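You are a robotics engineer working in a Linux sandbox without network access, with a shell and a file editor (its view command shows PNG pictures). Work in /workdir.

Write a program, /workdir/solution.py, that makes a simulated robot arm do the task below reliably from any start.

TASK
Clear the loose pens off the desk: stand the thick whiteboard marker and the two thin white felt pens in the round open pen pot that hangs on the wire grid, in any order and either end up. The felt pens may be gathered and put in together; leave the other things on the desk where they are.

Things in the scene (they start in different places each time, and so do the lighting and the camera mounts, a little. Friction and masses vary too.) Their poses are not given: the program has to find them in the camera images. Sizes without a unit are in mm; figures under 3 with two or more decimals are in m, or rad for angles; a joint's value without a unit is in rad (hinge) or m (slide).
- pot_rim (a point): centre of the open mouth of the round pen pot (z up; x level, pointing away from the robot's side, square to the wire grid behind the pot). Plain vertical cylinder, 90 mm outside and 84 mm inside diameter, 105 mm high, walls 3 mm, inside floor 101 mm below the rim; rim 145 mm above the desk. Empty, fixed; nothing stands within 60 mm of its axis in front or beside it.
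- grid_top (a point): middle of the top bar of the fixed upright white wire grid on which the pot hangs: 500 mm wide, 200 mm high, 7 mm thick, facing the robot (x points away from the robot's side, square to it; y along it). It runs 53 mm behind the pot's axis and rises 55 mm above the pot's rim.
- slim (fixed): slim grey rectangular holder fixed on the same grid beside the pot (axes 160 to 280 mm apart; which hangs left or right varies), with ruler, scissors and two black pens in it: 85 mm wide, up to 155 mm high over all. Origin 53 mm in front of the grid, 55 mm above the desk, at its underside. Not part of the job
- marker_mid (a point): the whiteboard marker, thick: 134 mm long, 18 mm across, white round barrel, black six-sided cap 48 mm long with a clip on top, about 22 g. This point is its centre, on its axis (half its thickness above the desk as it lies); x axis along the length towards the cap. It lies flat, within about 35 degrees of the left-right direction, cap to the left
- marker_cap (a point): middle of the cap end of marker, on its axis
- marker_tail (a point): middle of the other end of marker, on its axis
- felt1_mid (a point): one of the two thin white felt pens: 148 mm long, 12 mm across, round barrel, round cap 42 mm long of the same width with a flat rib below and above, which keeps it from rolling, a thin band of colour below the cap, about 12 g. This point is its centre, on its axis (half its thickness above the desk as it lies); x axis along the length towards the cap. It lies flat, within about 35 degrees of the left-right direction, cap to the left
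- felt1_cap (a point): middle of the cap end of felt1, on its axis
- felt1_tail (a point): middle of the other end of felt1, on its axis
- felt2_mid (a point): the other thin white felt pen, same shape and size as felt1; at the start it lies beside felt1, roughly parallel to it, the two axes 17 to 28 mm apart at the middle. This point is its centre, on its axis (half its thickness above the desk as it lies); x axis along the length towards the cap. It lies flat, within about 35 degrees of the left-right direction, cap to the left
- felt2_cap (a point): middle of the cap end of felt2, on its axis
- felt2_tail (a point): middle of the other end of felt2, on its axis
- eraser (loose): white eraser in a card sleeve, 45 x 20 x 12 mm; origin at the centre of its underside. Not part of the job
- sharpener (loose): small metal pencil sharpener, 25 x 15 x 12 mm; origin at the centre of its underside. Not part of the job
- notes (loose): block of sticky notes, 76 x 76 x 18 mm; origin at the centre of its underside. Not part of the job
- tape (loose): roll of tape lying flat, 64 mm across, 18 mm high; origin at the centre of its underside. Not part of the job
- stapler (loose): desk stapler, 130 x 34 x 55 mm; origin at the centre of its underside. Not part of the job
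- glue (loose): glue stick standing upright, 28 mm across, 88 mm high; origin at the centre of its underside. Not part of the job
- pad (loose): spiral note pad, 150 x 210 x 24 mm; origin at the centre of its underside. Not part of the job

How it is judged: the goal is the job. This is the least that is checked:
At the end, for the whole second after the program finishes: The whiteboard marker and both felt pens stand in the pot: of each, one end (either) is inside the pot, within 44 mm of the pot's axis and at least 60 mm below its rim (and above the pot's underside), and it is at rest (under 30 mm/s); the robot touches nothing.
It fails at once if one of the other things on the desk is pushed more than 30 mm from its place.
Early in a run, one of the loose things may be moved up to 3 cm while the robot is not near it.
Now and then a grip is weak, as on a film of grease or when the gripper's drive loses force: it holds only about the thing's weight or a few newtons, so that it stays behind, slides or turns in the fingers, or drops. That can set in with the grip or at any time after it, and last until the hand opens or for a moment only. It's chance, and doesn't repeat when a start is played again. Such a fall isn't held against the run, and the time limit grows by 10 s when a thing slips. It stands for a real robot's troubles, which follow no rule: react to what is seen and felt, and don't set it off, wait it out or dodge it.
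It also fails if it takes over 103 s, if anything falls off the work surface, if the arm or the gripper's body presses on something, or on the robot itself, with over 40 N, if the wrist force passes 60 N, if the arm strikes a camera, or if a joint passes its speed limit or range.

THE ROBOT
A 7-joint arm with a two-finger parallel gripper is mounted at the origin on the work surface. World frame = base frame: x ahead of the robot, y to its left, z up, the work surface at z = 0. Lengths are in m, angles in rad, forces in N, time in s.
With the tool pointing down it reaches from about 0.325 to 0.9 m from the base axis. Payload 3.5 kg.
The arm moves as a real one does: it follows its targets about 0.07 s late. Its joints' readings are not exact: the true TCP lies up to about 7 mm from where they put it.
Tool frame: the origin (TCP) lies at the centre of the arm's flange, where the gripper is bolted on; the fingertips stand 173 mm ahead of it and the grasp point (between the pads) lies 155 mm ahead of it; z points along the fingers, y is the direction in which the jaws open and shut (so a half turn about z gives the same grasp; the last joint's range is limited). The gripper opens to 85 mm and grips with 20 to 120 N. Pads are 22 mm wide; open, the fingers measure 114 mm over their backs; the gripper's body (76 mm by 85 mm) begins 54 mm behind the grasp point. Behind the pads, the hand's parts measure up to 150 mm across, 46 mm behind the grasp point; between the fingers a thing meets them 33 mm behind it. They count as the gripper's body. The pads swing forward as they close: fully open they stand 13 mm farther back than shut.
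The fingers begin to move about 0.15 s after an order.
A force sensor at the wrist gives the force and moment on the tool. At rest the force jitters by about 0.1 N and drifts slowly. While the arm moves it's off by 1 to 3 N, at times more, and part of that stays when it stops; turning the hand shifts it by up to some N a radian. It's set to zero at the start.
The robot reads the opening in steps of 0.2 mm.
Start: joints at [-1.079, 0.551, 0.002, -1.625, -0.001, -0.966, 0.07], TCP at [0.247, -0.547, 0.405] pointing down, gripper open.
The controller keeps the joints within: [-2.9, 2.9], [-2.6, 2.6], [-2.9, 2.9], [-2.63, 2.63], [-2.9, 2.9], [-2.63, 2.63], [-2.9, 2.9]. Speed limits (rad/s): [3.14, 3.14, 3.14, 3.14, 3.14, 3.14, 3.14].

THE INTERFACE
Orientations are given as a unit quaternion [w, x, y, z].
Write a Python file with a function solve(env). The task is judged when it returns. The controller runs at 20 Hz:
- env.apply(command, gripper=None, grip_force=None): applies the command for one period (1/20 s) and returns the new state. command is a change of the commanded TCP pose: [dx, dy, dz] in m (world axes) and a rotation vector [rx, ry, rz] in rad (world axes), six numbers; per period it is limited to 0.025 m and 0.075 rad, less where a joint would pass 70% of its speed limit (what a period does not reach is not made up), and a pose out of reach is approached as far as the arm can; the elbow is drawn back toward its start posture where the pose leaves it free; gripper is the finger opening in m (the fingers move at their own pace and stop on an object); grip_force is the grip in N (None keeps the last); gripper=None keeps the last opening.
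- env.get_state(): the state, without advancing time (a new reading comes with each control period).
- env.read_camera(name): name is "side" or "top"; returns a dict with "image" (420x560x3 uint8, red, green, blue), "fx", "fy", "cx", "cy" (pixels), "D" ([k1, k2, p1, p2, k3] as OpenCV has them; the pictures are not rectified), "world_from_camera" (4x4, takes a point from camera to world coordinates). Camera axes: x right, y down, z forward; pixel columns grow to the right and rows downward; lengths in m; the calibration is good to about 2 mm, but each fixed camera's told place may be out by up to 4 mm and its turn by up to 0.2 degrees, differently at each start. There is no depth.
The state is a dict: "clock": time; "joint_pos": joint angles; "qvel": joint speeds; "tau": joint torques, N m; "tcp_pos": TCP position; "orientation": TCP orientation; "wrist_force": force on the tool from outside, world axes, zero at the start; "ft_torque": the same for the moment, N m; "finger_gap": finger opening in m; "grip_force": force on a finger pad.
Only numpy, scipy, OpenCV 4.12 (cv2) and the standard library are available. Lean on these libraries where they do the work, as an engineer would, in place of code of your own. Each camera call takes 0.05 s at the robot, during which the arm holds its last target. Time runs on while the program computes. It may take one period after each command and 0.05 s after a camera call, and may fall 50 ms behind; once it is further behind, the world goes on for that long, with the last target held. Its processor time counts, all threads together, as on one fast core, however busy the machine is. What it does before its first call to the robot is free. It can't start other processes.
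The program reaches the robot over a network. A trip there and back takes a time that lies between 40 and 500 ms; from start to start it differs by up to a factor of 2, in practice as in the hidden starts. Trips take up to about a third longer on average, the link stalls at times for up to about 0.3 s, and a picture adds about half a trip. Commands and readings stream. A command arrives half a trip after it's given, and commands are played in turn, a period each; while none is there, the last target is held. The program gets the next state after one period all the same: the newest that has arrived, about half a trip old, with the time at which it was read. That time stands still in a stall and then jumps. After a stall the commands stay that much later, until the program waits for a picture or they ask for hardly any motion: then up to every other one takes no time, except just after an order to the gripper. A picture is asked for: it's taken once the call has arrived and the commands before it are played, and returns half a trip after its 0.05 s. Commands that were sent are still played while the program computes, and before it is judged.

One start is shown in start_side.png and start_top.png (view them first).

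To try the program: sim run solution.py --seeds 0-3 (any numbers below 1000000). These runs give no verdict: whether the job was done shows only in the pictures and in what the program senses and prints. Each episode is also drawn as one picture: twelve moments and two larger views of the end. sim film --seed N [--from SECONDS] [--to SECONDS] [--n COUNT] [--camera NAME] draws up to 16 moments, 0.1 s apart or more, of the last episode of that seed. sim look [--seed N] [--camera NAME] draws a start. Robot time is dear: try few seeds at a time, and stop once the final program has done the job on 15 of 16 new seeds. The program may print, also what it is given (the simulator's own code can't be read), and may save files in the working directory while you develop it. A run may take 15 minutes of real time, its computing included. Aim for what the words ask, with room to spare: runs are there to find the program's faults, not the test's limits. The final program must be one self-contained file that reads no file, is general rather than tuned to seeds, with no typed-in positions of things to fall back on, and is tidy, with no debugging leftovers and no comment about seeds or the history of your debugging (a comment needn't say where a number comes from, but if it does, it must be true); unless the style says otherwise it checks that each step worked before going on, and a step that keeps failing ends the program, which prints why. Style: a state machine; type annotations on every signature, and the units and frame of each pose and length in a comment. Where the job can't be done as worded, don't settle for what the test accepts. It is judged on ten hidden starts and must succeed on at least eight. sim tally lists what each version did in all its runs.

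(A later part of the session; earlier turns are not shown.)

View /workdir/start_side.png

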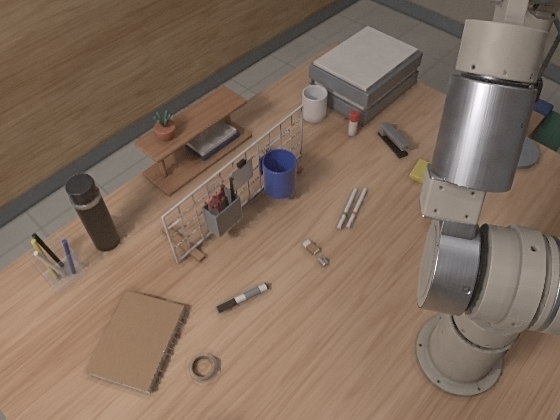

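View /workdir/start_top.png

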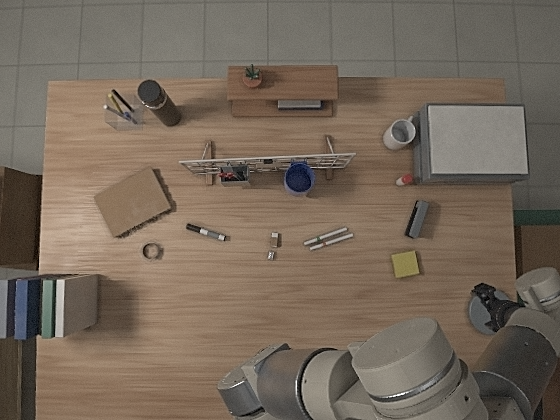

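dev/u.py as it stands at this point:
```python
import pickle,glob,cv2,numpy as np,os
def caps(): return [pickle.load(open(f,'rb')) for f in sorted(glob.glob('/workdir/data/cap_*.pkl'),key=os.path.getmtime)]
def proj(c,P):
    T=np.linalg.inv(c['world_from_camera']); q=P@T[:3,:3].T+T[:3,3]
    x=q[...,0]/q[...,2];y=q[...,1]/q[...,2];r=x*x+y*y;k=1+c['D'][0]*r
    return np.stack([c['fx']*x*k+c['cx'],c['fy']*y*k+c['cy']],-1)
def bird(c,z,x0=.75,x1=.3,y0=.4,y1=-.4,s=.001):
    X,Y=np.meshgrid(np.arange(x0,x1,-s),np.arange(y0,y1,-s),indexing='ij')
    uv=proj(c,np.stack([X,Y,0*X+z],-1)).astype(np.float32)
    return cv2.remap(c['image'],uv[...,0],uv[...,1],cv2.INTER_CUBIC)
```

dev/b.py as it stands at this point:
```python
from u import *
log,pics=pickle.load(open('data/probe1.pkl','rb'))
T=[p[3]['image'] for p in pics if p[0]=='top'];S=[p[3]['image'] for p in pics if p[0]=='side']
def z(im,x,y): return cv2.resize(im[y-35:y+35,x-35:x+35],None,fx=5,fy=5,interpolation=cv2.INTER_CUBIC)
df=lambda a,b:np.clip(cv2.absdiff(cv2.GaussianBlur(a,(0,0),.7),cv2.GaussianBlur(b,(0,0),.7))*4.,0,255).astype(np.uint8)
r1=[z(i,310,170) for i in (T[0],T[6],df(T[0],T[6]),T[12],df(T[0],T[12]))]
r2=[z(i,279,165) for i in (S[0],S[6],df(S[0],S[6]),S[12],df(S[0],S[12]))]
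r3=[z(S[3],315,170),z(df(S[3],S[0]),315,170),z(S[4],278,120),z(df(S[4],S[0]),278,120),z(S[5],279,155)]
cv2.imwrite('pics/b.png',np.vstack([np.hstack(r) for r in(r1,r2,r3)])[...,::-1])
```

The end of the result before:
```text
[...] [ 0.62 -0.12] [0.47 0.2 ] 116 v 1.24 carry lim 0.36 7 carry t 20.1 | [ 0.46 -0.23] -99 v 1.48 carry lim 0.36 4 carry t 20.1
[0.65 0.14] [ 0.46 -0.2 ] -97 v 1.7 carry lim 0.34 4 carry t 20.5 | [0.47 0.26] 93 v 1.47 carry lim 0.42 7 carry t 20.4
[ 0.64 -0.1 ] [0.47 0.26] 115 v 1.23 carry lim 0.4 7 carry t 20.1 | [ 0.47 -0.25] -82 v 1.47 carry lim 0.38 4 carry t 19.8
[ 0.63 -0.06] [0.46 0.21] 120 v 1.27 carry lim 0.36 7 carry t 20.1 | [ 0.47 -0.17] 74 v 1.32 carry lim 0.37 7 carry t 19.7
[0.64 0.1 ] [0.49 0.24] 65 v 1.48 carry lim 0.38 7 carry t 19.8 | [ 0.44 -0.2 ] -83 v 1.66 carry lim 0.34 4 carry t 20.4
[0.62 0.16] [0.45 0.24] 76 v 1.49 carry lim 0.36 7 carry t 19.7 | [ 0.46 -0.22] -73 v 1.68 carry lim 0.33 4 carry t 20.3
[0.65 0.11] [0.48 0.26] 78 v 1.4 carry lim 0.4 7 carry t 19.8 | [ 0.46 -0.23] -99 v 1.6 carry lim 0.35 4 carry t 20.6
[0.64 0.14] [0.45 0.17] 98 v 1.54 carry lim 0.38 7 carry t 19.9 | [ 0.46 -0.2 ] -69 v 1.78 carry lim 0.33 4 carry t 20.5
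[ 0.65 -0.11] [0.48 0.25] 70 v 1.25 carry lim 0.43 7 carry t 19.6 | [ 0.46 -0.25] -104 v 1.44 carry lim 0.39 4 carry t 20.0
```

```bash
cd /workdir; sim run dev/trial.py --seeds 1-3
```

```text
seed 1: stopped at 103.01 s: out of time (103.01 s, 1.85 s of it while the program computed)
  peaks (forces smoothed over 0.04 s; joint_speed as a share of its limit): {'wrist_N': 24.59, 'joint_speed': 0.53}
  printed:
    potdiff [0.0066 0.0013] 0.81462145
    0.0 LOOK [-1.08  0.55  0.   -1.62  0.   -0.97  0.07] 0.0854
        marker [ 0.456  -0.2216  1.2163] [0.91] 1312
        felt pen [0.4738 0.1864 1.7575] [0.79] 656
        felt pen [0.4529 0.1781 1.8436] [0.72] 656
        marker [ 0.458  -0.2331  1.1784] [0.8] 1660
        felt pen [0.4754 0.1784 1.7605] [0.73] 830
        felt pen [0.455  0.168  1.8494] [0.7] 830
        filled 0.0
        grasp [ 0.46  -0.219  0.009] 69.0 0.048 1 0.076
    0.0 APPROACH [-1.08  0.55  0.   -1.62  0.   -0.97  0.07] 0.0854
    3.8 TOUCH [-0.11  0.83 -0.05 -2.1  -0.9  -0.5  -0.49] 0.0479
        desk at 0.015
    5.3 s: the fingers did not meet the desk where it should be
    5.3 WITHDRAW [ 0.01  0.9  -0.21 -2.04 -0.72 -0.41 -0.64] 0.0479
    7.4 LOOK [-1.08  0.57 -0.02 -1.6   0.01 -0.97 -1.53] 0.0479
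        marker [ 0.4805 -0.2322  1.1805] [0.9] 1468
        felt pen [0.4737 0.1863 1.7545] [0.78] 734
        felt pen [0.453  0.1781 1.8474] [0.73] 734
        marker [ 0.4805 -0.2424  1.2089] [0.8] 1636
        felt pen [0.4753 0.1784 1.7632] [0.73] 818
        felt pen [0.455  0.168  1.8498] [0.7] 818
        filled 0.0
        grasp [ 0.484 -0.229  0.009] 68.0 0.048 1 0.076
    7.4 APPROACH [-1.08  0.57 -0.02 -1.6   0.01 -0.97 -1.53] 0.0479
    10.2 TOUCH [ 0.04  0.93 -0.26 -1.94 -0.5  -0.46 -0.86] 0.0479
        desk at -0.0014
    14.1 GRIP [ 0.11  1.03 -0.36 -1.88 -0.29 -0.4  -1.02] 0.0479
    14.9 CARRY [ 0.12  1.03 -0.37 -1.88 -0.26 -0.4  -1.05] 0.0172
    18.8 INSPECT [-0.9   0.5   0.17 -2.13  1.15 -0.88 -2.45] 0.0172
        hold 64.0 0.057 0.0 10.8 -0.4 expected 65.0 0.076
    18.8 INSERT [-0.9   0.5   0.17 -2.13  1.15 -0.88 -2.45] 0.0172
        release [0.008 0.008 0.03 ] [44. 49.] 0.025
        met None 0.08805828541230251
    22.8 RELEASE [-0.71  0.68  0.31 -1.84  1.13 -0.69 -2.18] 0.0172
    24.5 WITHDRAW [-0.74  0.59  0.29 -1.84  1.06 -0.77 -2.11] 0.038
    27.0 LOOK [-0.98  0.62 -0.18 -1.55  0.13 -0.99 -1.62] 0.038
        marker [0.4733 0.1803 1.8415] [0.45] 1278
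        felt pen [0.453  0.178  1.8489] [0.74] 639
        felt pen [ 0.285  -0.5046  1.6875] [0.33] 639
        marker [0.4738 0.1736 1.8535] [0.4] 1568
        felt pen [0.455  0.1681 1.8484] [0.7] 784
        felt pen [ 0.336  -0.3438  2.1168] [0.27] 784
        filled 0.22
        grasp [0.471 0.186 0.009] 106.0 0.048 1 0.076
    27.0 APPROACH [-0.98  0.62 -0.18 -1.55  0.13 -0.99 -1.62] 0.038
    30.9 TOUCH [ 0.82  0.89 -0.19 -1.97 -0.52 -0.53 -0.69] 0.0479
        desk at -0.0017
    34.6 GRIP [ 0.9   1.   -0.31 -1.91 -0.31 -0.46 -0.85] 0.0479
    35.4 CARRY [ 0.91  1.   -0.32 -1.91 -0.28 -0.46 -0.87] 0.0226
    36.7 INSPECT [ 0.92  0.93 -0.34 -1.91 -0.26 -0.53 -0.92] 0.0
    36.7 s: the marker slipped out of the fingers
    36.7 WITHDRAW [ 0.92  0.93 -0.34 -1.91 -0.26 -0.53 -0.92] 0.0
    39.8 LOOK [-0.95  0.63 -0.23 -1.53  0.16 -0.99 -1.65] 0.0
        marker [0.4636 0.1744 1.9277] [0.49] 1426
        felt pen [0.478  0.1874 1.8052] [0.52] 713
        felt pen [ 0.2908 -0.4586  1.8175] [0.32] 713
        marker [0.4673 0.1626 1.9313] [0.51] 1854
        felt pen [0.4789 0.1789 1.7889] [0.6] 927
        felt pen [ 0.2192 -0.1844  2.069 ] [0.22] 927
        filled 0.219
        grasp [0.462 0.177 0.009] 111.0 0.048 1 0.076
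    39.8 APPROACH [-0.95  0.63 -0.23 -1.53  0.16 -0.99 -1.65] 0.0
    43.8 TOUCH [ 0.87  0.9  -0.25 -2.02 -0.52 -0.44 -0.74] 0.0479
        desk at -0.0017
    47.6 GRIP [ 0.95  1.01 -0.37 -1.96 -0.27 -0.37 -0.95] 0.0479
    48.4 CARRY [ 0.96  1.01 -0.38 -1.95 -0.24 -0.38 -0.97] 0.0226
    52.5 INSPECT [-0.85  0.51  0.11 -2.11  1.17 -0.91 -2.46] 0.0226
        hold 72.0 0.025 0.0 1.3 -0.4 expected 65.0 0.076
    52.5 s: the marker sits badly in the fingers
    52.5 PUT_BACK [-0.85  0.51  0.11 -2.11  1.17 -0.91 -2.46] 0.0226
    59.5 WITHDRAW [ 0.94  0.95 -0.36 -1.97 -0.3  -0.42 -0.94] 0.0477
    62.6 LOOK [-0.95  0.63 -0.23 -1.53  0.16 -1.   -1.65] 0.0479
        marker [0.458  0.1755 2.1798] [0.36] 1452
        felt pen [0.4705 0.1831 1.901 ] [0.58] 726
        felt pen [ 0.2961 -0.4621  1.8084] [0.34] 726
        marker [0.459  0.1616 2.0628] [0.5] 1808
        felt pen [0.4712 0.1765 1.9123] [0.55] 904
        felt pen [ 0.2181 -0.1832  2.0724] [0.22] 904
        filled 0.224
        grasp [0.454 0.176 0.009] 122.0 0.048 1 0.076
    62.6 APPROACH [-0.95  0.63 -0.23 -1.53  0.16 -1.   -1.65] 0.0479
    66.3 TOUCH [ 0.95  0.92 -0.35 -2.1  -0.59 -0.28 -0.83] 0.0479
        desk at -0.0011
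    70.2 GRIP [ 1.03  1.04 -0.45 -2.02 -0.18 -0.23 -1.17] 0.0479
    71.0 CARRY [ 1.04  1.04 -0.46 -2.01 -0.14 -0.24 -1.2 ] 0.0228
    72.3 INSPECT [ 1.05  0.97 -0.48 -2.01 -0.12 -0.31 -1.25] 0.0
    72.3 s: the marker slipped out of the fingers
    72.3 WITHDRAW [ 1.05  0.97 -0.48 -2.01 -0.12 -0.31 -1.25] 0.0
    75.3 LOOK [-0.92  0.65 -0.29 -1.51  0.21 -1.01 -1.68] 0.0
        marker [0.4505 0.1667 2.2368] [0.49] 1432
        felt pen [0.4635 0.1786 2.0708] [0.56] 716
        felt pen [ 0.3127 -0.4382  1.8801] [0.41] 716
        marker [0.4591 0.1507 2.255 ] [0.48] 1860
        felt pen [0.4655 0.1689 2.0812] [0.6] 930
        felt pen [ 0.3437 -0.3445  2.1055] [0.33] 930
        filled 0.22
        grasp [0.48  0.127 0.009] -51.0 0.048 1 0.108
    75.3 APPROACH [-0.92  0.65 -0.29 -1.51  0.21 -1.01 -1.68] 0.0
    79.1 TOUCH [ 0.16  0.88 -0.1  -1.74  0.58 -0.88  0.53] 0.0479
        desk at -0.0025
    83.0 GRIP [ 0.01  0.87  0.13 -1.82  0.4  -0.74  0.68] 0.0479
    84.0 CARRY [ 0.    0.86  0.15 -1.82  0.38 -0.74  0.7 ] 0.0224
    88.5 INSPECT [-1.05  0.47  0.39 -2.18  1.11 -0.79 -2.4 ] 0.0221
        hold 74.0 0.023 0.0 1.2 -0.4 expected 65.0 0.108
    88.5 s: the marker sits badly in the fingers
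    88.5 PUT_BACK [-1.05  0.47  0.39 -2.18  1.11 -0.79 -2.4 ] 0.0221
    95.7 WITHDRAW [ 0.03  0.83  0.11 -1.81  0.41 -0.79  0.68] 0.0479
    98.5 LOOK [-1.02  0.57 -0.09 -1.6   0.06 -0.97 -0.23] 0.0479
        marker [0.4495 0.1579 2.4209] [0.47] 1482
        felt pen [0.4562 0.1774 2.2483] [0.6] 741
        felt pen [ 0.218  -0.3925  1.9988] [0.25] 741
        marker [0.4531 0.1499 2.408 ] [0.49] 1840
        felt pen [0.4606 0.1649 2.2529] [0.68] 920
        felt pen [ 0.3226 -0.3382  2.1608] [0.34] 920
        filled 0.224
        grasp [0.464 0.143 0.009] -42.0 0.048 1 0.084
    98.5 APPROACH [-1.02  0.57 -0.09 -1.6   0.06 -0.97 -0.23] 0.0479
    102.2 TOUCH [ 0.04  0.81  0.19 -1.84  0.28 -0.8   0.68] 0.0479
    tag 4065128
seed 2: ran (64.48 s, 0.89 s of it while the program computed)
  peaks (forces smoothed over 0.04 s; joint_speed as a share of its limit): {'wrist_N': 26.36, 'joint_speed': 0.51}
  printed:
    potdiff [ 0.0024 -0.0096] 0.8573632
    0.0 LOOK [-1.08  0.55  0.   -1.62  0.   -0.97  0.07] 0.0854
        marker [0.4758 0.1957 2.0208] [0.93] 1040
        felt pen [ 0.4761 -0.2097  1.4404] [0.77] 520
        felt pen [ 0.4513 -0.206   1.4101] [0.67] 520
        marker [0.4796 0.1955 2.0288] [0.94] 1392
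        felt pen [ 0.4789 -0.2058  1.4263] [0.69] 696
        felt pen [ 0.4536 -0.2017  1.3842] [0.6] 696
        filled 0.0
        grasp [0.474 0.204 0.009] 116.0 0.048 1 0.076
    0.0 APPROACH [-1.08  0.55  0.   -1.62  0.   -0.97  0.07] 0.0854
    4.4 TOUCH [ 0.6   0.79  0.13 -2.13 -1.03 -0.61 -0.37] 0.0479
        desk at -0.0021
    9.4 GRIP [ 0.94  0.99 -0.31 -1.96 -0.45 -0.37 -0.84] 0.0479
    10.4 CARRY [ 0.96  1.   -0.34 -1.95 -0.37 -0.38 -0.92] 0.0167
    14.7 INSPECT [-0.87  0.48  0.07 -2.19  1.22 -0.91 -2.54] 0.0167
        hold 60.0 0.065 -0.006 10.0 1.2 expected 65.0 0.076
    14.7 INSERT [-0.87  0.48  0.07 -2.19  1.22 -0.91 -2.54] 0.0167
        release [0.012 0.008 0.03 ] [41. 50.] 0.043
        met None 0.1070582854123025
    20.5 RELEASE [-0.76  0.68  0.28 -1.88  1.19 -0.71 -2.27] 0.0167
    22.2 WITHDRAW [-0.8   0.59  0.25 -1.89  1.13 -0.79 -2.2 ] 0.038
    24.7 LOOK [-0.97  0.62 -0.19 -1.55  0.14 -0.99 -1.63] 0.038
        marker [ 0.4508 -0.2117  1.5029] [0.41] 1072
        felt pen [ 0.4761 -0.2097  1.4392] [0.76] 536
        felt pen [ 0.6553 -0.0855  3.0158] [0.23] 536
        marker [ 0.4499 -0.2139  1.5123] [0.36] 1370
        felt pen [ 0.4788 -0.2059  1.4241] [0.69] 685
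        filled 0.263
        grasp [ 0.449 -0.23   0.009] -94.0 0.048 1 0.084
    24.7 APPROACH [-0.97  0.62 -0.19 -1.55  0.14 -0.99 -1.63] 0.038
    28.4 TOUCH [-0.53  0.91 -0.17 -1.7   0.63 -0.92  0.5 ] 0.0479
        desk at -0.0027
    34.7 GRIP [-0.74  0.87  0.17 -1.81  0.36 -0.74  0.72] 0.0479
    35.7 CARRY [-0.75  0.86  0.18 -1.82  0.34 -0.74  0.74] 0.0226
    37.4 INSPECT [-0.74  0.67  0.18 -1.81  0.33 -0.92  0.81] 0.0
    37.4 s: the marker slipped out of the fingers
    37.4 WITHDRAW [-0.74  0.67  0.18 -1.81  0.33 -0.92  0.81] 0.0
    39.2 LOOK [-1.06  0.56 -0.02 -1.62  0.01 -0.97  0.56] 0.0
        marker [0.6601 0.0944 4.6119] [0.29] 1184
        felt pen [ 0.4707 -0.2086  1.4903] [0.83] 592
        felt pen [ 0.4508 -0.2061  1.5073] [0.7] 592
        marker [ 0.6149 -0.1758  2.2415] [0.39] 1332
        felt pen [ 0.4723 -0.2029  1.4699] [0.68] 666
        felt pen [ 0.4535 -0.2007  1.4863] [0.61] 666
        filled 0.271
        grasp [ 0.46  -0.229  0.006] -95.0 0.061 2 0.098
    39.2 APPROACH [-1.06  0.56 -0.02 -1.62  0.01 -0.97  0.56] 0.0
    42.4 TOUCH [-0.74  0.83  0.19 -1.81  0.34 -0.77  0.79] 0.061
        desk at -0.0033
    46.6 GRIP [-0.76  0.87  0.21 -1.81  0.33 -0.73  0.78] 0.061
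    47.5 CARRY [-0.76  0.86  0.21 -1.81  0.32 -0.73  0.78] 0.0226
    52.5 INSPECT [-1.09  0.44  0.38 -2.26  1.17 -0.77 -2.47] 0.0226
        hold 58.0 0.07 -0.006 7.6 0.8 expected 65.0 0.098
    52.5 INSERT [-1.09  0.44  0.38 -2.26  1.17 -0.77 -2.47] 0.0226
        release [0.012 0.02  0.03 ] [41. 43.] 0.038
        met None 0.10105828541230254
    57.9 RELEASE [-0.71  0.62  0.32 -1.89  1.02 -0.6  -2.03] 0.0226
    59.7 WITHDRAW [-0.72  0.53  0.27 -1.88  0.97 -0.7  -1.97] 0.0441
    62.1 LOOK [-0.99  0.61 -0.17 -1.55  0.12 -0.99 -1.61] 0.0441
        marker [ 0.5995 -0.1695  5.1209] [0.34] 982
        felt pen [ 0.6553 -0.086   3.0137] [0.24] 491
        felt pen [ 0.6553 -0.086   3.0137] [0.24] 491
        marker [ 0.607  -0.1656  2.2708] [0.3] 1070
        filled 0.381
    Stopped: the marker lies where the hand has no room.
    tag 4161889
seed 3: stopped at 103.01 s: out of time (103.01 s, 1.4 s of it while the program computed)
  peaks (forces smoothed over 0.04 s; joint_speed as a share of its limit): {'wrist_N': 25.86, 'joint_speed': 0.42}
  printed:
    potdiff [ 0.0025 -0.0068] 0.8540565
    0.0 LOOK [-1.08  0.55  0.   -1.62  0.   -0.97  0.07] 0.0854
        marker [ 0.4686 -0.1826  1.4067] [0.82] 1086
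        felt pen [0.4672 0.2232 1.1802] [0.68] 543
        felt pen [0.4539 0.2447 1.2363] [0.59] 543
        marker [ 0.4717 -0.1862  1.3302] [0.86] 1330
        felt pen [0.4538 0.2436 1.2237] [0.71] 665
        felt pen [0.4673 0.2245 1.1582] [0.75] 665
        filled 0.0
        grasp [ 0.467 -0.201  0.009] -102.0 0.048 1 0.084
    0.0 APPROACH [-1.08  0.55  0.   -1.62  0.   -0.97  0.07] 0.0854
    2.8 TOUCH [-0.68  0.81  0.13 -1.84  0.48 -0.72  0.8 ] 0.0479
        desk at -0.0032
    6.3 GRIP [-0.72  0.85  0.2  -1.86  0.42 -0.65  0.83] 0.0479
    7.1 CARRY [-0.73  0.84  0.21 -1.87  0.42 -0.65  0.84] 0.0167
    12.0 INSPECT [-1.24  0.46  0.44 -2.2   1.08 -0.78 -2.39] 0.0167
        hold 66.0 0.075 0.0 15.9 -0.4 expected 65.0 0.084
    12.0 INSERT [-1.24  0.46  0.44 -2.2   1.08 -0.78 -2.39] 0.0167
        release [0.012 0.008 0.03 ] [37. 50.] 0.051
        met None 0.1150582854123025
    17.4 RELEASE [-0.88  0.68  0.35 -1.87  1.15 -0.67 -2.22] 0.0167
    19.1 WITHDRAW [-0.89  0.61  0.31 -1.87  1.11 -0.75 -2.18] 0.038
    21.7 LOOK [-1.    0.61 -0.15 -1.56  0.11 -0.99 -1.6 ] 0.038
        marker [0.4391 0.1986 4.4476] [0.37] 1596
        felt pen [0.4671 0.2232 1.1776] [0.68] 798
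        marker [0.4387 0.1983 4.4051] [0.37] 1292
        felt pen [0.4673 0.2244 1.1553] [0.76] 646
        filled 0.213
        grasp [0.444 0.215 0.009] 74.0 0.048 1 0.084
    21.7 APPROACH [-1.    0.61 -0.15 -1.56  0.11 -0.99 -1.6 ] 0.038
    25.6 TOUCH [ 0.71  0.89 -0.04 -1.81 -0.29 -0.83 -0.37] 0.0479
        desk at 0.0071
    28.1 GRIP [ 0.75  0.94 -0.1  -1.79 -0.23 -0.79 -0.41] 0.0479
    29.6 s: the jaws did not close on the marker
    29.6 WITHDRAW [ 0.76  0.94 -0.11 -1.79 -0.22 -0.8  -0.43] 0.0477
    32.7 LOOK [-1.    0.6  -0.15 -1.56  0.1  -0.99 -1.6 ] 0.0479
        marker [0.4331 0.1996 4.3841] [0.37] 1616
        felt pen [0.4743 0.2203 1.1412] [0.67] 808
        marker [0.4337 0.1996 4.3586] [0.34] 1218
        felt pen [0.4752 0.2215 1.125 ] [0.75] 609
        filled 0.21
        grasp [0.447 0.238 0.009] 70.0 0.028 1 0.108
    32.7 APPROACH [-1.    0.6  -0.15 -1.56  0.1  -0.99 -1.6 ] 0.0479
    36.5 TOUCH [ 0.71  0.9  -0.01 -1.75 -0.26 -0.89 -0.32] 0.028
        desk at -0.0023
    41.2 GRIP [ 0.76  0.96 -0.08 -1.73 -0.2  -0.84 -0.37] 0.028
    42.4 s: the jaws did not close on the marker
    42.4 WITHDRAW [ 0.76  0.96 -0.09 -1.72 -0.2  -0.84 -0.37] 0.0271
    45.6 LOOK [-1.    0.6  -0.14 -1.56  0.1  -0.99 -1.59] 0.028
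        marker [0.4426 0.2327 4.4631] [0.37] 1582
        felt pen [0.4742 0.2201 1.1431] [0.66] 791
        marker [0.4287 0.1988 4.3376] [0.35] 1194
        felt pen [0.475  0.2216 1.129 ] [0.76] 597
        filled 0.213
        grasp [0.45  0.261 0.009] 76.0 0.028 1 0.096
    45.6 APPROACH [-1.    0.6  -0.14 -1.56  0.1  -0.99 -1.59] 0.028
    49.5 TOUCH [ 0.75  0.91 -0.   -1.74 -0.3  -0.9  -0.35] 0.028
        desk at -0.0026
    52.9 GRIP [ 0.79  0.97 -0.08 -1.71 -0.23 -0.85 -0.4 ] 0.028
    54.0 s: the jaws did not close on the marker
    54.0 WITHDRAW [ 0.8   0.97 -0.09 -1.7  -0.22 -0.85 -0.4 ] 0.0278
    57.3 LOOK [-1.    0.6  -0.15 -1.56  0.1  -0.99 -1.6 ] 0.028
        marker [0.4381 0.2287 4.5409] [0.35] 1600
        felt pen [0.4743 0.2205 1.141 ] [0.65] 800
        marker [0.4306 0.1987 4.4442] [0.32] 1210
        felt pen [0.4741 0.2202 1.1505] [0.72] 605
        filled 0.208
        grasp [0.445 0.269 0.009] 80.0 0.036 1 0.108
    57.3 APPROACH [-1.    0.6  -0.15 -1.56  0.1  -0.99 -1.6 ] 0.028
    61.1 TOUCH [ 0.78  0.9  -0.01 -1.75 -0.32 -0.88 -0.38] 0.0359
        desk at -0.0025
    65.2 GRIP [ 0.83  0.97 -0.1  -1.72 -0.24 -0.82 -0.44] 0.0359
    66.7 s: the jaws did not close on the marker
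    66.7 WITHDRAW [ 0.84  0.97 -0.11 -1.71 -0.23 -0.83 -0.45] 0.0348
    70.1 LOOK [-0.99  0.61 -0.16 -1.55  0.11 -0.99 -1.61] 0.0359
        marker [0.4782 0.2251 4.3593] [0.37] 1624
        felt pen [0.4387 0.2471 1.3786] [0.55] 812
        marker [0.4358 0.2396 1.4628] [0.39] 1232
        felt pen [0.4749 0.2216 1.1292] [0.75] 616
        filled 0.213
        grasp [0.484 0.241 0.009] 70.0 0.036 1 0.084
    70.1 APPROACH [-0.99  0.61 -0.16 -1.55  0.11 -0.99 -1.61] 0.0359
    74.3 TOUCH [ 0.67  0.93 -0.   -1.66 -0.27 -0.95 -0.35] 0.0359
        desk at -0.0019
    79.2 GRIP [ 0.71  0.99 -0.07 -1.63 -0.22 -0.9  -0.39] 0.0359
    80.4 s: the jaws did not close on the marker
    80.4 WITHDRAW [ 0.71  0.99 -0.07 -1.63 -0.22 -0.91 -0.39] 0.0353
    83.8 LOOK [-1.    0.6  -0.14 -1.56  0.1  -0.99 -1.59] 0.0359
        marker [0.4328 0.1993 4.4763] [0.33] 1572
        felt pen [0.4734 0.2221 1.2108] [0.66] 786
        marker [0.4359 0.2396 1.4642] [0.38] 1226
        felt pen [0.4738 0.2221 1.2122] [0.78] 613
        filled 0.209
        grasp [0.44  0.228 0.009] 76.0 0.028 1 0.096
    83.8 APPROACH [-1.    0.6  -0.14 -1.56  0.1  -0.99 -1.59] 0.0359
    87.7 TOUCH [ 0.74  0.89 -0.03 -1.82 -0.31 -0.83 -0.37] 0.028
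        desk at -0.0026
    91.5 GRIP [ 0.79  0.96 -0.11 -1.78 -0.23 -0.78 -0.43] 0.028
    93.1 s: the jaws did not close on the marker
    93.1 WITHDRAW [ 0.8   0.96 -0.12 -1.78 -0.21 -0.77 -0.44] 0.0278
    96.4 LOOK [-0.99  0.6  -0.16 -1.56  0.11 -0.99 -1.6 ] 0.028
        marker [0.4317 0.2012 4.524 ] [0.33] 1574
        felt pen [0.4733 0.222  1.21  ] [0.67] 787
        marker [0.4303 0.1983 4.4616] [0.3] 1198
        felt pen [0.4738 0.2221 1.212 ] [0.78] 599
        filled 0.21
        grasp [0.44  0.24  0.009] 77.0 0.028 1 0.108
    96.4 APPROACH [-0.99  0.6  -0.16 -1.56  0.11 -0.99 -1.6 ] 0.028
    100.3 TOUCH [ 0.75  0.89 -0.03 -1.8  -0.31 -0.84 -0.37] 0.028
    tag 4294513
seed 1 drawn, picture: /workdir/pics/film_26_1.png
seed 2 drawn, picture: /workdir/pics/film_26_2.png
seed 3 drawn, picture: /workdir/pics/film_26_3.png
3 run
```

```bash
cd /workdir; for t in 4065128 4161889 4294513; do cp data/run_$t.pkl data/a_$t.pkl; done; cat > dev/b.py <<'E'
from u import *
def tr(t,a,b):
    log,pics=pickle.load(open(f'data/a_{t}.pkl','rb')); print(t,a)
    S=[s for c,g,s in log if a<s['clock']<b]; z0=S[0]['tcp_pos'][2]
    print(' '.join('%.1f/%.1f/%.1f'%((s['tcp_pos'][2]-z0)*1e3,s['finger_gap']*1e3,s['wrist_force'][2]) for s in S))
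tr(4065128,35.0,36.5);tr(4065128,48,49.6);tr(4065128,70.6,72.2);tr(4065128,83.6,85);tr(4161889,35.3,37.2);tr(4161889,47.1,48.6)
ims=[]
for t in (4065128,4161889,4294513):
    log,pics=pickle.load(open(f'data/a_{t}.pkl','rb'))
    for i,p in enumerate(pics):
        if p[0]=='side' and pics[i-1][0]=='side':
            from scipy.spatial.transform import Rotation as R
            s=p[2];u=proj(p[3],s['tcp_pos']+R.from_quat(s['orientation'],scalar_first=True).apply([.007,0,.167])).astype(int)
            ims.append(cv2.resize(p[3]['image'][u[1]-25:u[1]+45,u[0]-35:u[0]+35],None,fx=7,fy=7,interpolation=cv2.INTER_CUBIC))
cv2.imwrite('pics/b.png',np.vstack([np.hstack(ims[:3]),np.hstack(ims[3:6])])[...,::-1])
E
python3 dev/b.py
```

View /workdir/pics/b.png

View /workdir/pics/film_26_2.png

```text
4065128 35.0
0.0/40.9/-0.7 -0.0/35.9/-0.8 -0.1/26.0/-0.7 -0.1/22.6/0.8 -0.1/22.6/1.7 -0.1/22.6/2.1 -0.1/22.6/3.0 -0.1/22.6/3.4 -0.1/22.6/4.0 -0.1/22.6/4.4 -0.2/22.6/4.9 -0.2/22.6/5.2 -0.2/22.6/5.1 -0.2/22.6/5.1 -0.1/22.6/4.7 -0.1/22.6/2.0 0.0/22.6/-0.1 1.5/22.4/-1.4 3.3/22.1/-0.7 8.3/20.1/1.0 12.6/12.0/-0.9 16.4/4.1/-0.5 19.0/0.2/-0.4 20.3/0.0/-0.5 20.5/0.0/-0.7 20.1/0.0/-0.9 20.0/0.0/-0.9 19.9/0.0/-0.9 20.4/0.0/-1.4 21.3/0.0/-1.3
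4065128 48
0.0/45.7/-0.5 0.1/38.4/-0.5 0.0/31.0/-0.6 -0.1/22.6/0.2 -0.1/22.6/0.5 -0.1/22.6/0.8 -0.1/22.6/1.1 -0.1/22.6/1.3 -0.2/22.6/1.4 -0.2/22.6/1.6 -0.2/22.6/1.7 -0.3/22.6/1.6 -0.3/22.6/1.6 -0.3/22.6/1.7 -0.3/22.6/1.5 -0.2/22.6/0.0 -0.1/22.6/-0.9 0.4/22.6/-1.1 2.6/22.6/-1.5 6.0/22.6/-1.3 9.3/22.6/-1.2 14.2/22.6/-0.1 17.6/22.6/-0.3 19.5/22.6/-0.3 20.5/22.6/-0.5 20.5/22.6/-0.8 20.2/22.6/-1.2 20.1/22.6/-1.1 20.2/22.6/-1.5 21.3/22.6/-2.3 22.9/22.6/-2.5 31.7/22.6/-2.5
4065128 70.6
0.0/40.9/-0.8 -0.0/33.4/-0.8 -0.1/27.3/-0.6 0.3/23.1/4.7 0.4/22.8/4.6 0.3/22.8/5.7 0.3/22.8/6.4 0.3/22.8/6.3 0.3/22.8/6.2 0.3/22.8/6.4 0.3/22.8/6.3 0.3/22.8/6.3 0.3/22.8/6.2 0.3/22.8/6.3 0.4/22.8/4.9 0.4/22.6/3.2 0.6/22.6/1.8 1.7/22.4/-1.0 4.8/21.2/4.3 9.2/14.5/1.6 12.9/6.6/0.2 16.1/0.5/-0.3 18.7/0.0/0.0 19.9/0.0/-0.1 20.2/0.0/-0.2 20.0/0.0/-0.7 19.9/0.0/-0.4 19.8/0.0/-0.7 20.3/0.0/-1.2 21.4/0.0/-1.3 21.4/0.0/-1.3 29.3/0.0/-0.7
4065128 83.6
0.0/35.9/-1.0 0.0/35.9/-1.0 0.2/22.4/2.1 0.3/22.4/2.9 0.3/22.4/2.6 0.3/22.4/3.3 0.3/22.4/3.6 0.3/22.4/4.0 0.2/22.4/4.0 0.2/22.4/4.0 0.2/22.4/4.0 0.2/22.4/4.3 0.1/22.4/4.4 0.1/22.4/4.4 0.1/22.4/4.5 0.1/22.4/4.0 0.2/22.4/2.5 0.3/22.4/0.2 1.1/22.4/-0.6 2.9/22.1/-1.2 7.2/22.1/-1.0 10.6/22.1/-1.0 14.6/22.1/-0.4 17.4/22.1/-0.6 19.1/22.1/-0.3 21.0/22.1/-0.4 20.8/22.1/-0.9 20.7/22.1/-1.1
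4161889 35.3
0.0/40.9/-0.5 0.0/34.8/-0.3 0.0/27.3/-0.3 0.0/23.5/2.0 0.1/22.6/1.9 0.2/22.6/1.6 0.1/22.6/2.2 0.1/22.6/2.2 0.1/22.6/2.4 0.1/22.6/2.9 0.1/22.6/3.4 0.1/22.6/3.6 0.1/22.6/3.8 0.1/22.6/4.0 0.1/22.6/4.3 0.1/22.6/4.3 0.1/22.6/4.7 0.1/22.6/5.1 0.1/22.6/4.8 0.1/22.6/4.0 0.2/22.6/0.2 0.6/22.6/-0.9 2.2/22.4/-1.2 3.0/22.4/-0.7 6.0/21.2/-0.3 12.9/8.4/-0.2 15.2/3.2/-0.4 19.4/0.0/0.7 20.5/0.0/0.4 20.8/0.0/-0.1 20.6/0.0/-0.5 20.6/0.0/-0.6 20.9/0.0/-0.9 22.7/0.0/-1.9 23.3/0.0/-2.0 29.2/0.0/-1.9 48.5/0.0/-1.4 67.1/0.0/-1.7
4161889 47.1
0.0/36.6/-0.6 0.0/29.2/-0.5 0.1/22.8/2.4 0.2/22.6/1.5 0.1/22.6/2.9 0.1/22.6/2.6 0.1/22.6/2.7 0.1/22.6/2.8 0.1/22.6/2.8 0.1/22.6/3.0 0.1/22.6/2.9 0.1/22.6/3.0 0.1/22.6/2.9 0.1/22.6/3.2 0.1/22.6/3.4 0.2/22.6/0.9 0.7/22.6/-1.1 1.9/22.6/-1.4 4.1/22.6/-1.2 9.0/22.6/-0.7 12.4/22.6/-0.5 16.2/22.6/-0.1 19.1/22.6/-0.2 20.7/22.6/-0.2 20.9/22.6/-0.3 20.6/22.6/-0.6 20.5/22.6/-0.6 20.5/22.6/-0.7 21.1/22.6/-1.6 23.9/22.6/-2.9
```

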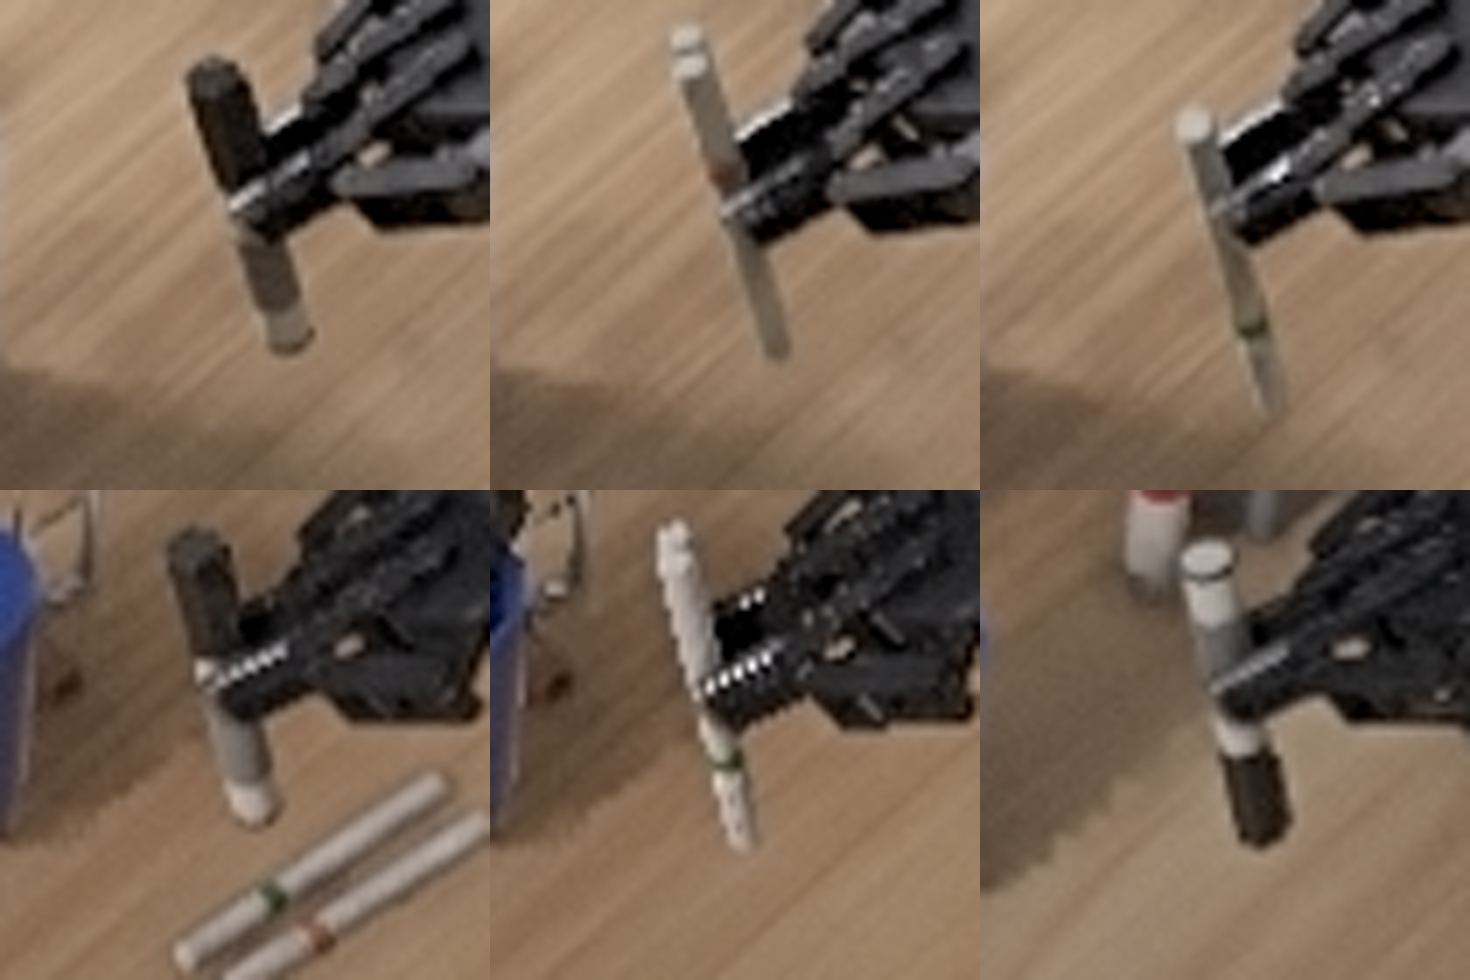

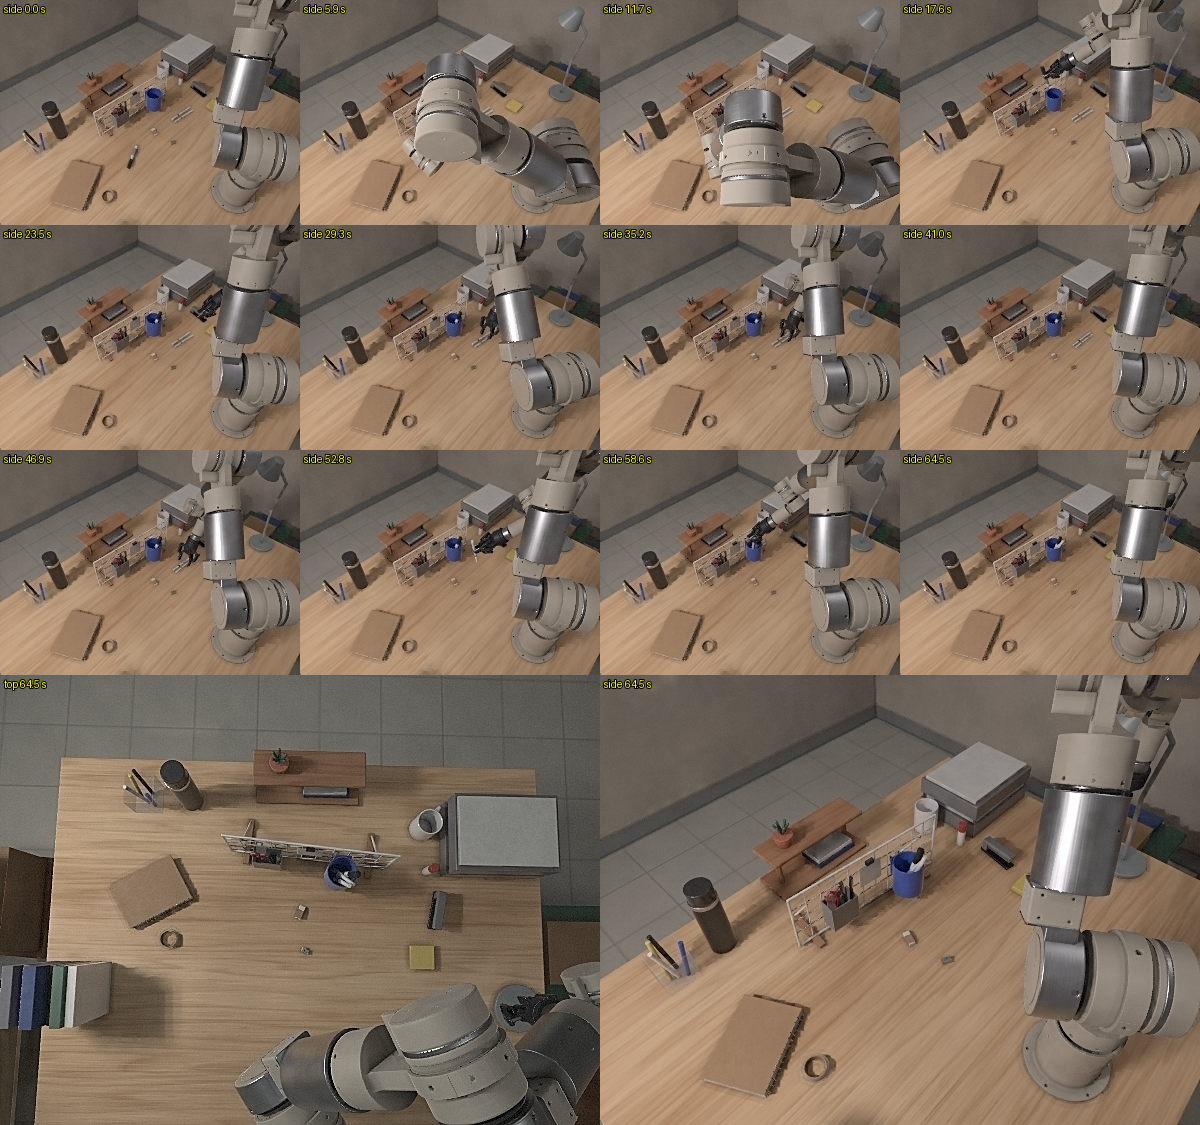

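```bash
cd /workdir; cat > dev/exp_body.py <<'E'

def solve(env):
    global GRIP_FORCE
    j=Job(env); a=j.arm; a.wait(3)
    j.pictures=j.take_pictures()
    views=[DeskView(p) for p in j.pictures]; pens=[p for p in find_pens(views,j.pot) if p.kind is FELT]
    g=choose_grasp(pens,views[0],j.pot,[]); j.grasp,j.hold=g,g.hold
    cap=unit(g.pose.heading)*np.sign(np.sin(g.pose.heading)); mid=g.pose.pinch[:2]-unit(g.pose.heading)*(g.hold.reach-.074)
    j.approach(); first=True
    for tilt in TILTS:
        base=Pose(at_height(mid,0),g.pose.heading,np.radians(tilt)); op=.05
        if first: base=replace(base,pinch=at_height(g.pose.pinch[:2],0)); op=g.opening
        base=base.shifted((.006-tip_height(base,op))*UP)
        a.open(op); a.move([base]); met=a.feel(-UP,.02,lambda c:.0017); z=base.pinch[2]-met+pad_setback(op)*np.cos(base.tilt)
        if first: a.move([base.at_z(z+.001)]); a.close(); a.open(.045); first=False
        for force,off,cl in TRIALS:
            GRIP_FORCE=force
            p=replace(base,pinch=at_height(mid+off*cap,z+cl)); a.sweep([p]); a.wait(.2); f0=a.state['wrist_force'][2]
            a.close(); g0=a.gap(); f=a.state['wrist_force'][2]-f0; gs=[]
            a.sweep([p.shifted(.015*UP)],speed=.1,stop=lambda:gs.append(a.gap())); a.wait(.6,lambda:gs.append(a.gap()))
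            print('T',round(a.state['clock'],1),tilt,force,off,cl,'f %.1f gap %.1f'%(f,g0*1e3),np.round(np.array(gs[5::2])*1e3,1))
            if a.gap()<.005: a.open(.045)
            a.sweep([p.shifted(.001*UP)],speed=.1); a.open(.045)
TILTS=(-25,0)
TRIALS=[(f,o,c) for c in (.0015,.0003) for f in (20,60) for o in (.015,.05,-.02)]
E
cat dev/full.py dev/exp_body.py dev/rec.py > dev/exp.py; python3 -m py_compile dev/exp.py && sim run dev/exp.py --seeds 3 | grep -E '^seed|peaks|T |rror|line'
```

```text
seed 3: stopped at 103.01 s: out of time (103.01 s, 0.23 s of it while the program computed)
  peaks (forces smoothed over 0.04 s; joint_speed as a share of its limit): {'wrist_N': 26.85, 'joint_speed': 0.28}
    T 14.7 -25 20 0.015 0.0015 f 2.2 gap 22.6 [22.6 22.6 22.6 21.   5.4  0.   0.   0.   0.   0. ]
    T 18.7 -25 20 0.05 0.0015 f 1.6 gap 23.1 [23.1 23.1 23.1 23.1 23.1 23.1 23.1 23.1 23.1 23.1]
    T 22.5 -25 20 -0.02 0.0015 f 1.8 gap 22.6 [22.6 22.6 22.6 22.6 22.6 22.6 22.6 22.6 22.6 22.6]
    T 26.1 -25 60 0.015 0.0015 f 4.8 gap 20.8 [20.8 20.8 20.8 20.8 20.8 20.8 20.8 20.8 20.8 20.8]
    T 29.8 -25 60 0.05 0.0015 f 4.5 gap 21.7 [21.7 21.7 21.7 21.7 21.7 21.7 21.7 21.7 21.7 21.7]
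    T 33.6 -25 60 -0.02 0.0015 f 5.6 gap 20.6 [20.6 20.6 20.6 20.6 20.6 20.6 20.6 20.6 20.6 20.6]
    T 37.3 -25 20 0.015 0.0003 f 1.3 gap 22.8 [22.8 22.8 22.8 22.8 22.8 22.8 22.8 22.8 22.8 22.8]
    T 41.1 -25 20 0.05 0.0003 f 1.3 gap 23.1 [23.1 23.1 23.1 23.1 23.1 23.1 23.1 23.1 23.1 23.1]
    T 44.9 -25 20 -0.02 0.0003 f 2.2 gap 22.8 [22.8 22.8 22.8 22.8 22.8 22.8 22.8 22.8 22.8 22.8]
    T 48.6 -25 60 0.015 0.0003 f 3.8 gap 21.0 [21. 21. 21. 21. 21. 21. 21. 21. 21. 21.]
    T 52.3 -25 60 0.05 0.0003 f 4.4 gap 21.7 [21.7 21.7 21.7 21.7 21.7 21.7 21.7 21.7 21.7 21.7]
    T 56.1 -25 60 -0.02 0.0003 f 4.9 gap 21.0 [21.  21.  20.8 20.8 20.8 20.8 20.8 20.8 20.8 20.8]
    T 63.0 0 20 0.015 0.0015 f 2.4 gap 22.8 [22.8 22.8 22.8 22.8 22.8 22.8 22.8 22.8 22.8 22.8]
    T 66.8 0 20 0.05 0.0015 f 1.1 gap 23.3 [23.3 23.3 23.3 23.3 23.3 23.3 23.3 23.3 23.3 23.3]
    T 70.7 0 20 -0.02 0.0015 f 2.8 gap 22.8 [22.8 22.8 22.8 22.8 22.8 22.8 22.8 22.8 22.8 22.8]
    T 74.6 0 60 0.015 0.0015 f 4.6 gap 21.2 [21.2 21.2 21.2 21.2 21.2 21.2 21.2 21.2 21.2 21.2]
    T 78.4 0 60 0.05 0.0015 f 6.0 gap 21.9 [21.9 21.9 21.9 21.9 21.9 21.9 21.9 21.9 21.9 21.9]
    T 82.2 0 60 -0.02 0.0015 f 5.3 gap 21.2 [21.2 21.2 21.2 21.2 21.  21.  21.  21.  21.  21. ]
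    T 86.1 0 20 0.015 0.0003 f 2.9 gap 22.8 [22.8 22.8 22.8 22.8 22.8 22.8 22.8 22.8 22.8 22.8]
    T 89.8 0 20 0.05 0.0003 f 3.2 gap 23.3 [23.3 23.3 23.3 23.3 23.3 23.3 23.3 23.3 23.3 23.3]
    T 93.8 0 20 -0.02 0.0003 f 3.7 gap 22.8 [22.8 22.8 22.8 22.8 22.8 22.8 22.8 22.8 22.8 22.8]
    T 97.5 0 60 0.015 0.0003 f 5.3 gap 21.2 [21.2 21.2 21.2 21.2 21.2 21.2 21.2 21.2 21.2 21.2]
    T 101.2 0 60 0.05 0.0003 f 5.9 gap 21.9 [21.9 21.9 21.9 21.9 21.9 21.9 21.9 21.9 21.9 21.9]
seed 3 drawn, picture: /workdir/pics/film_27_3.png
```

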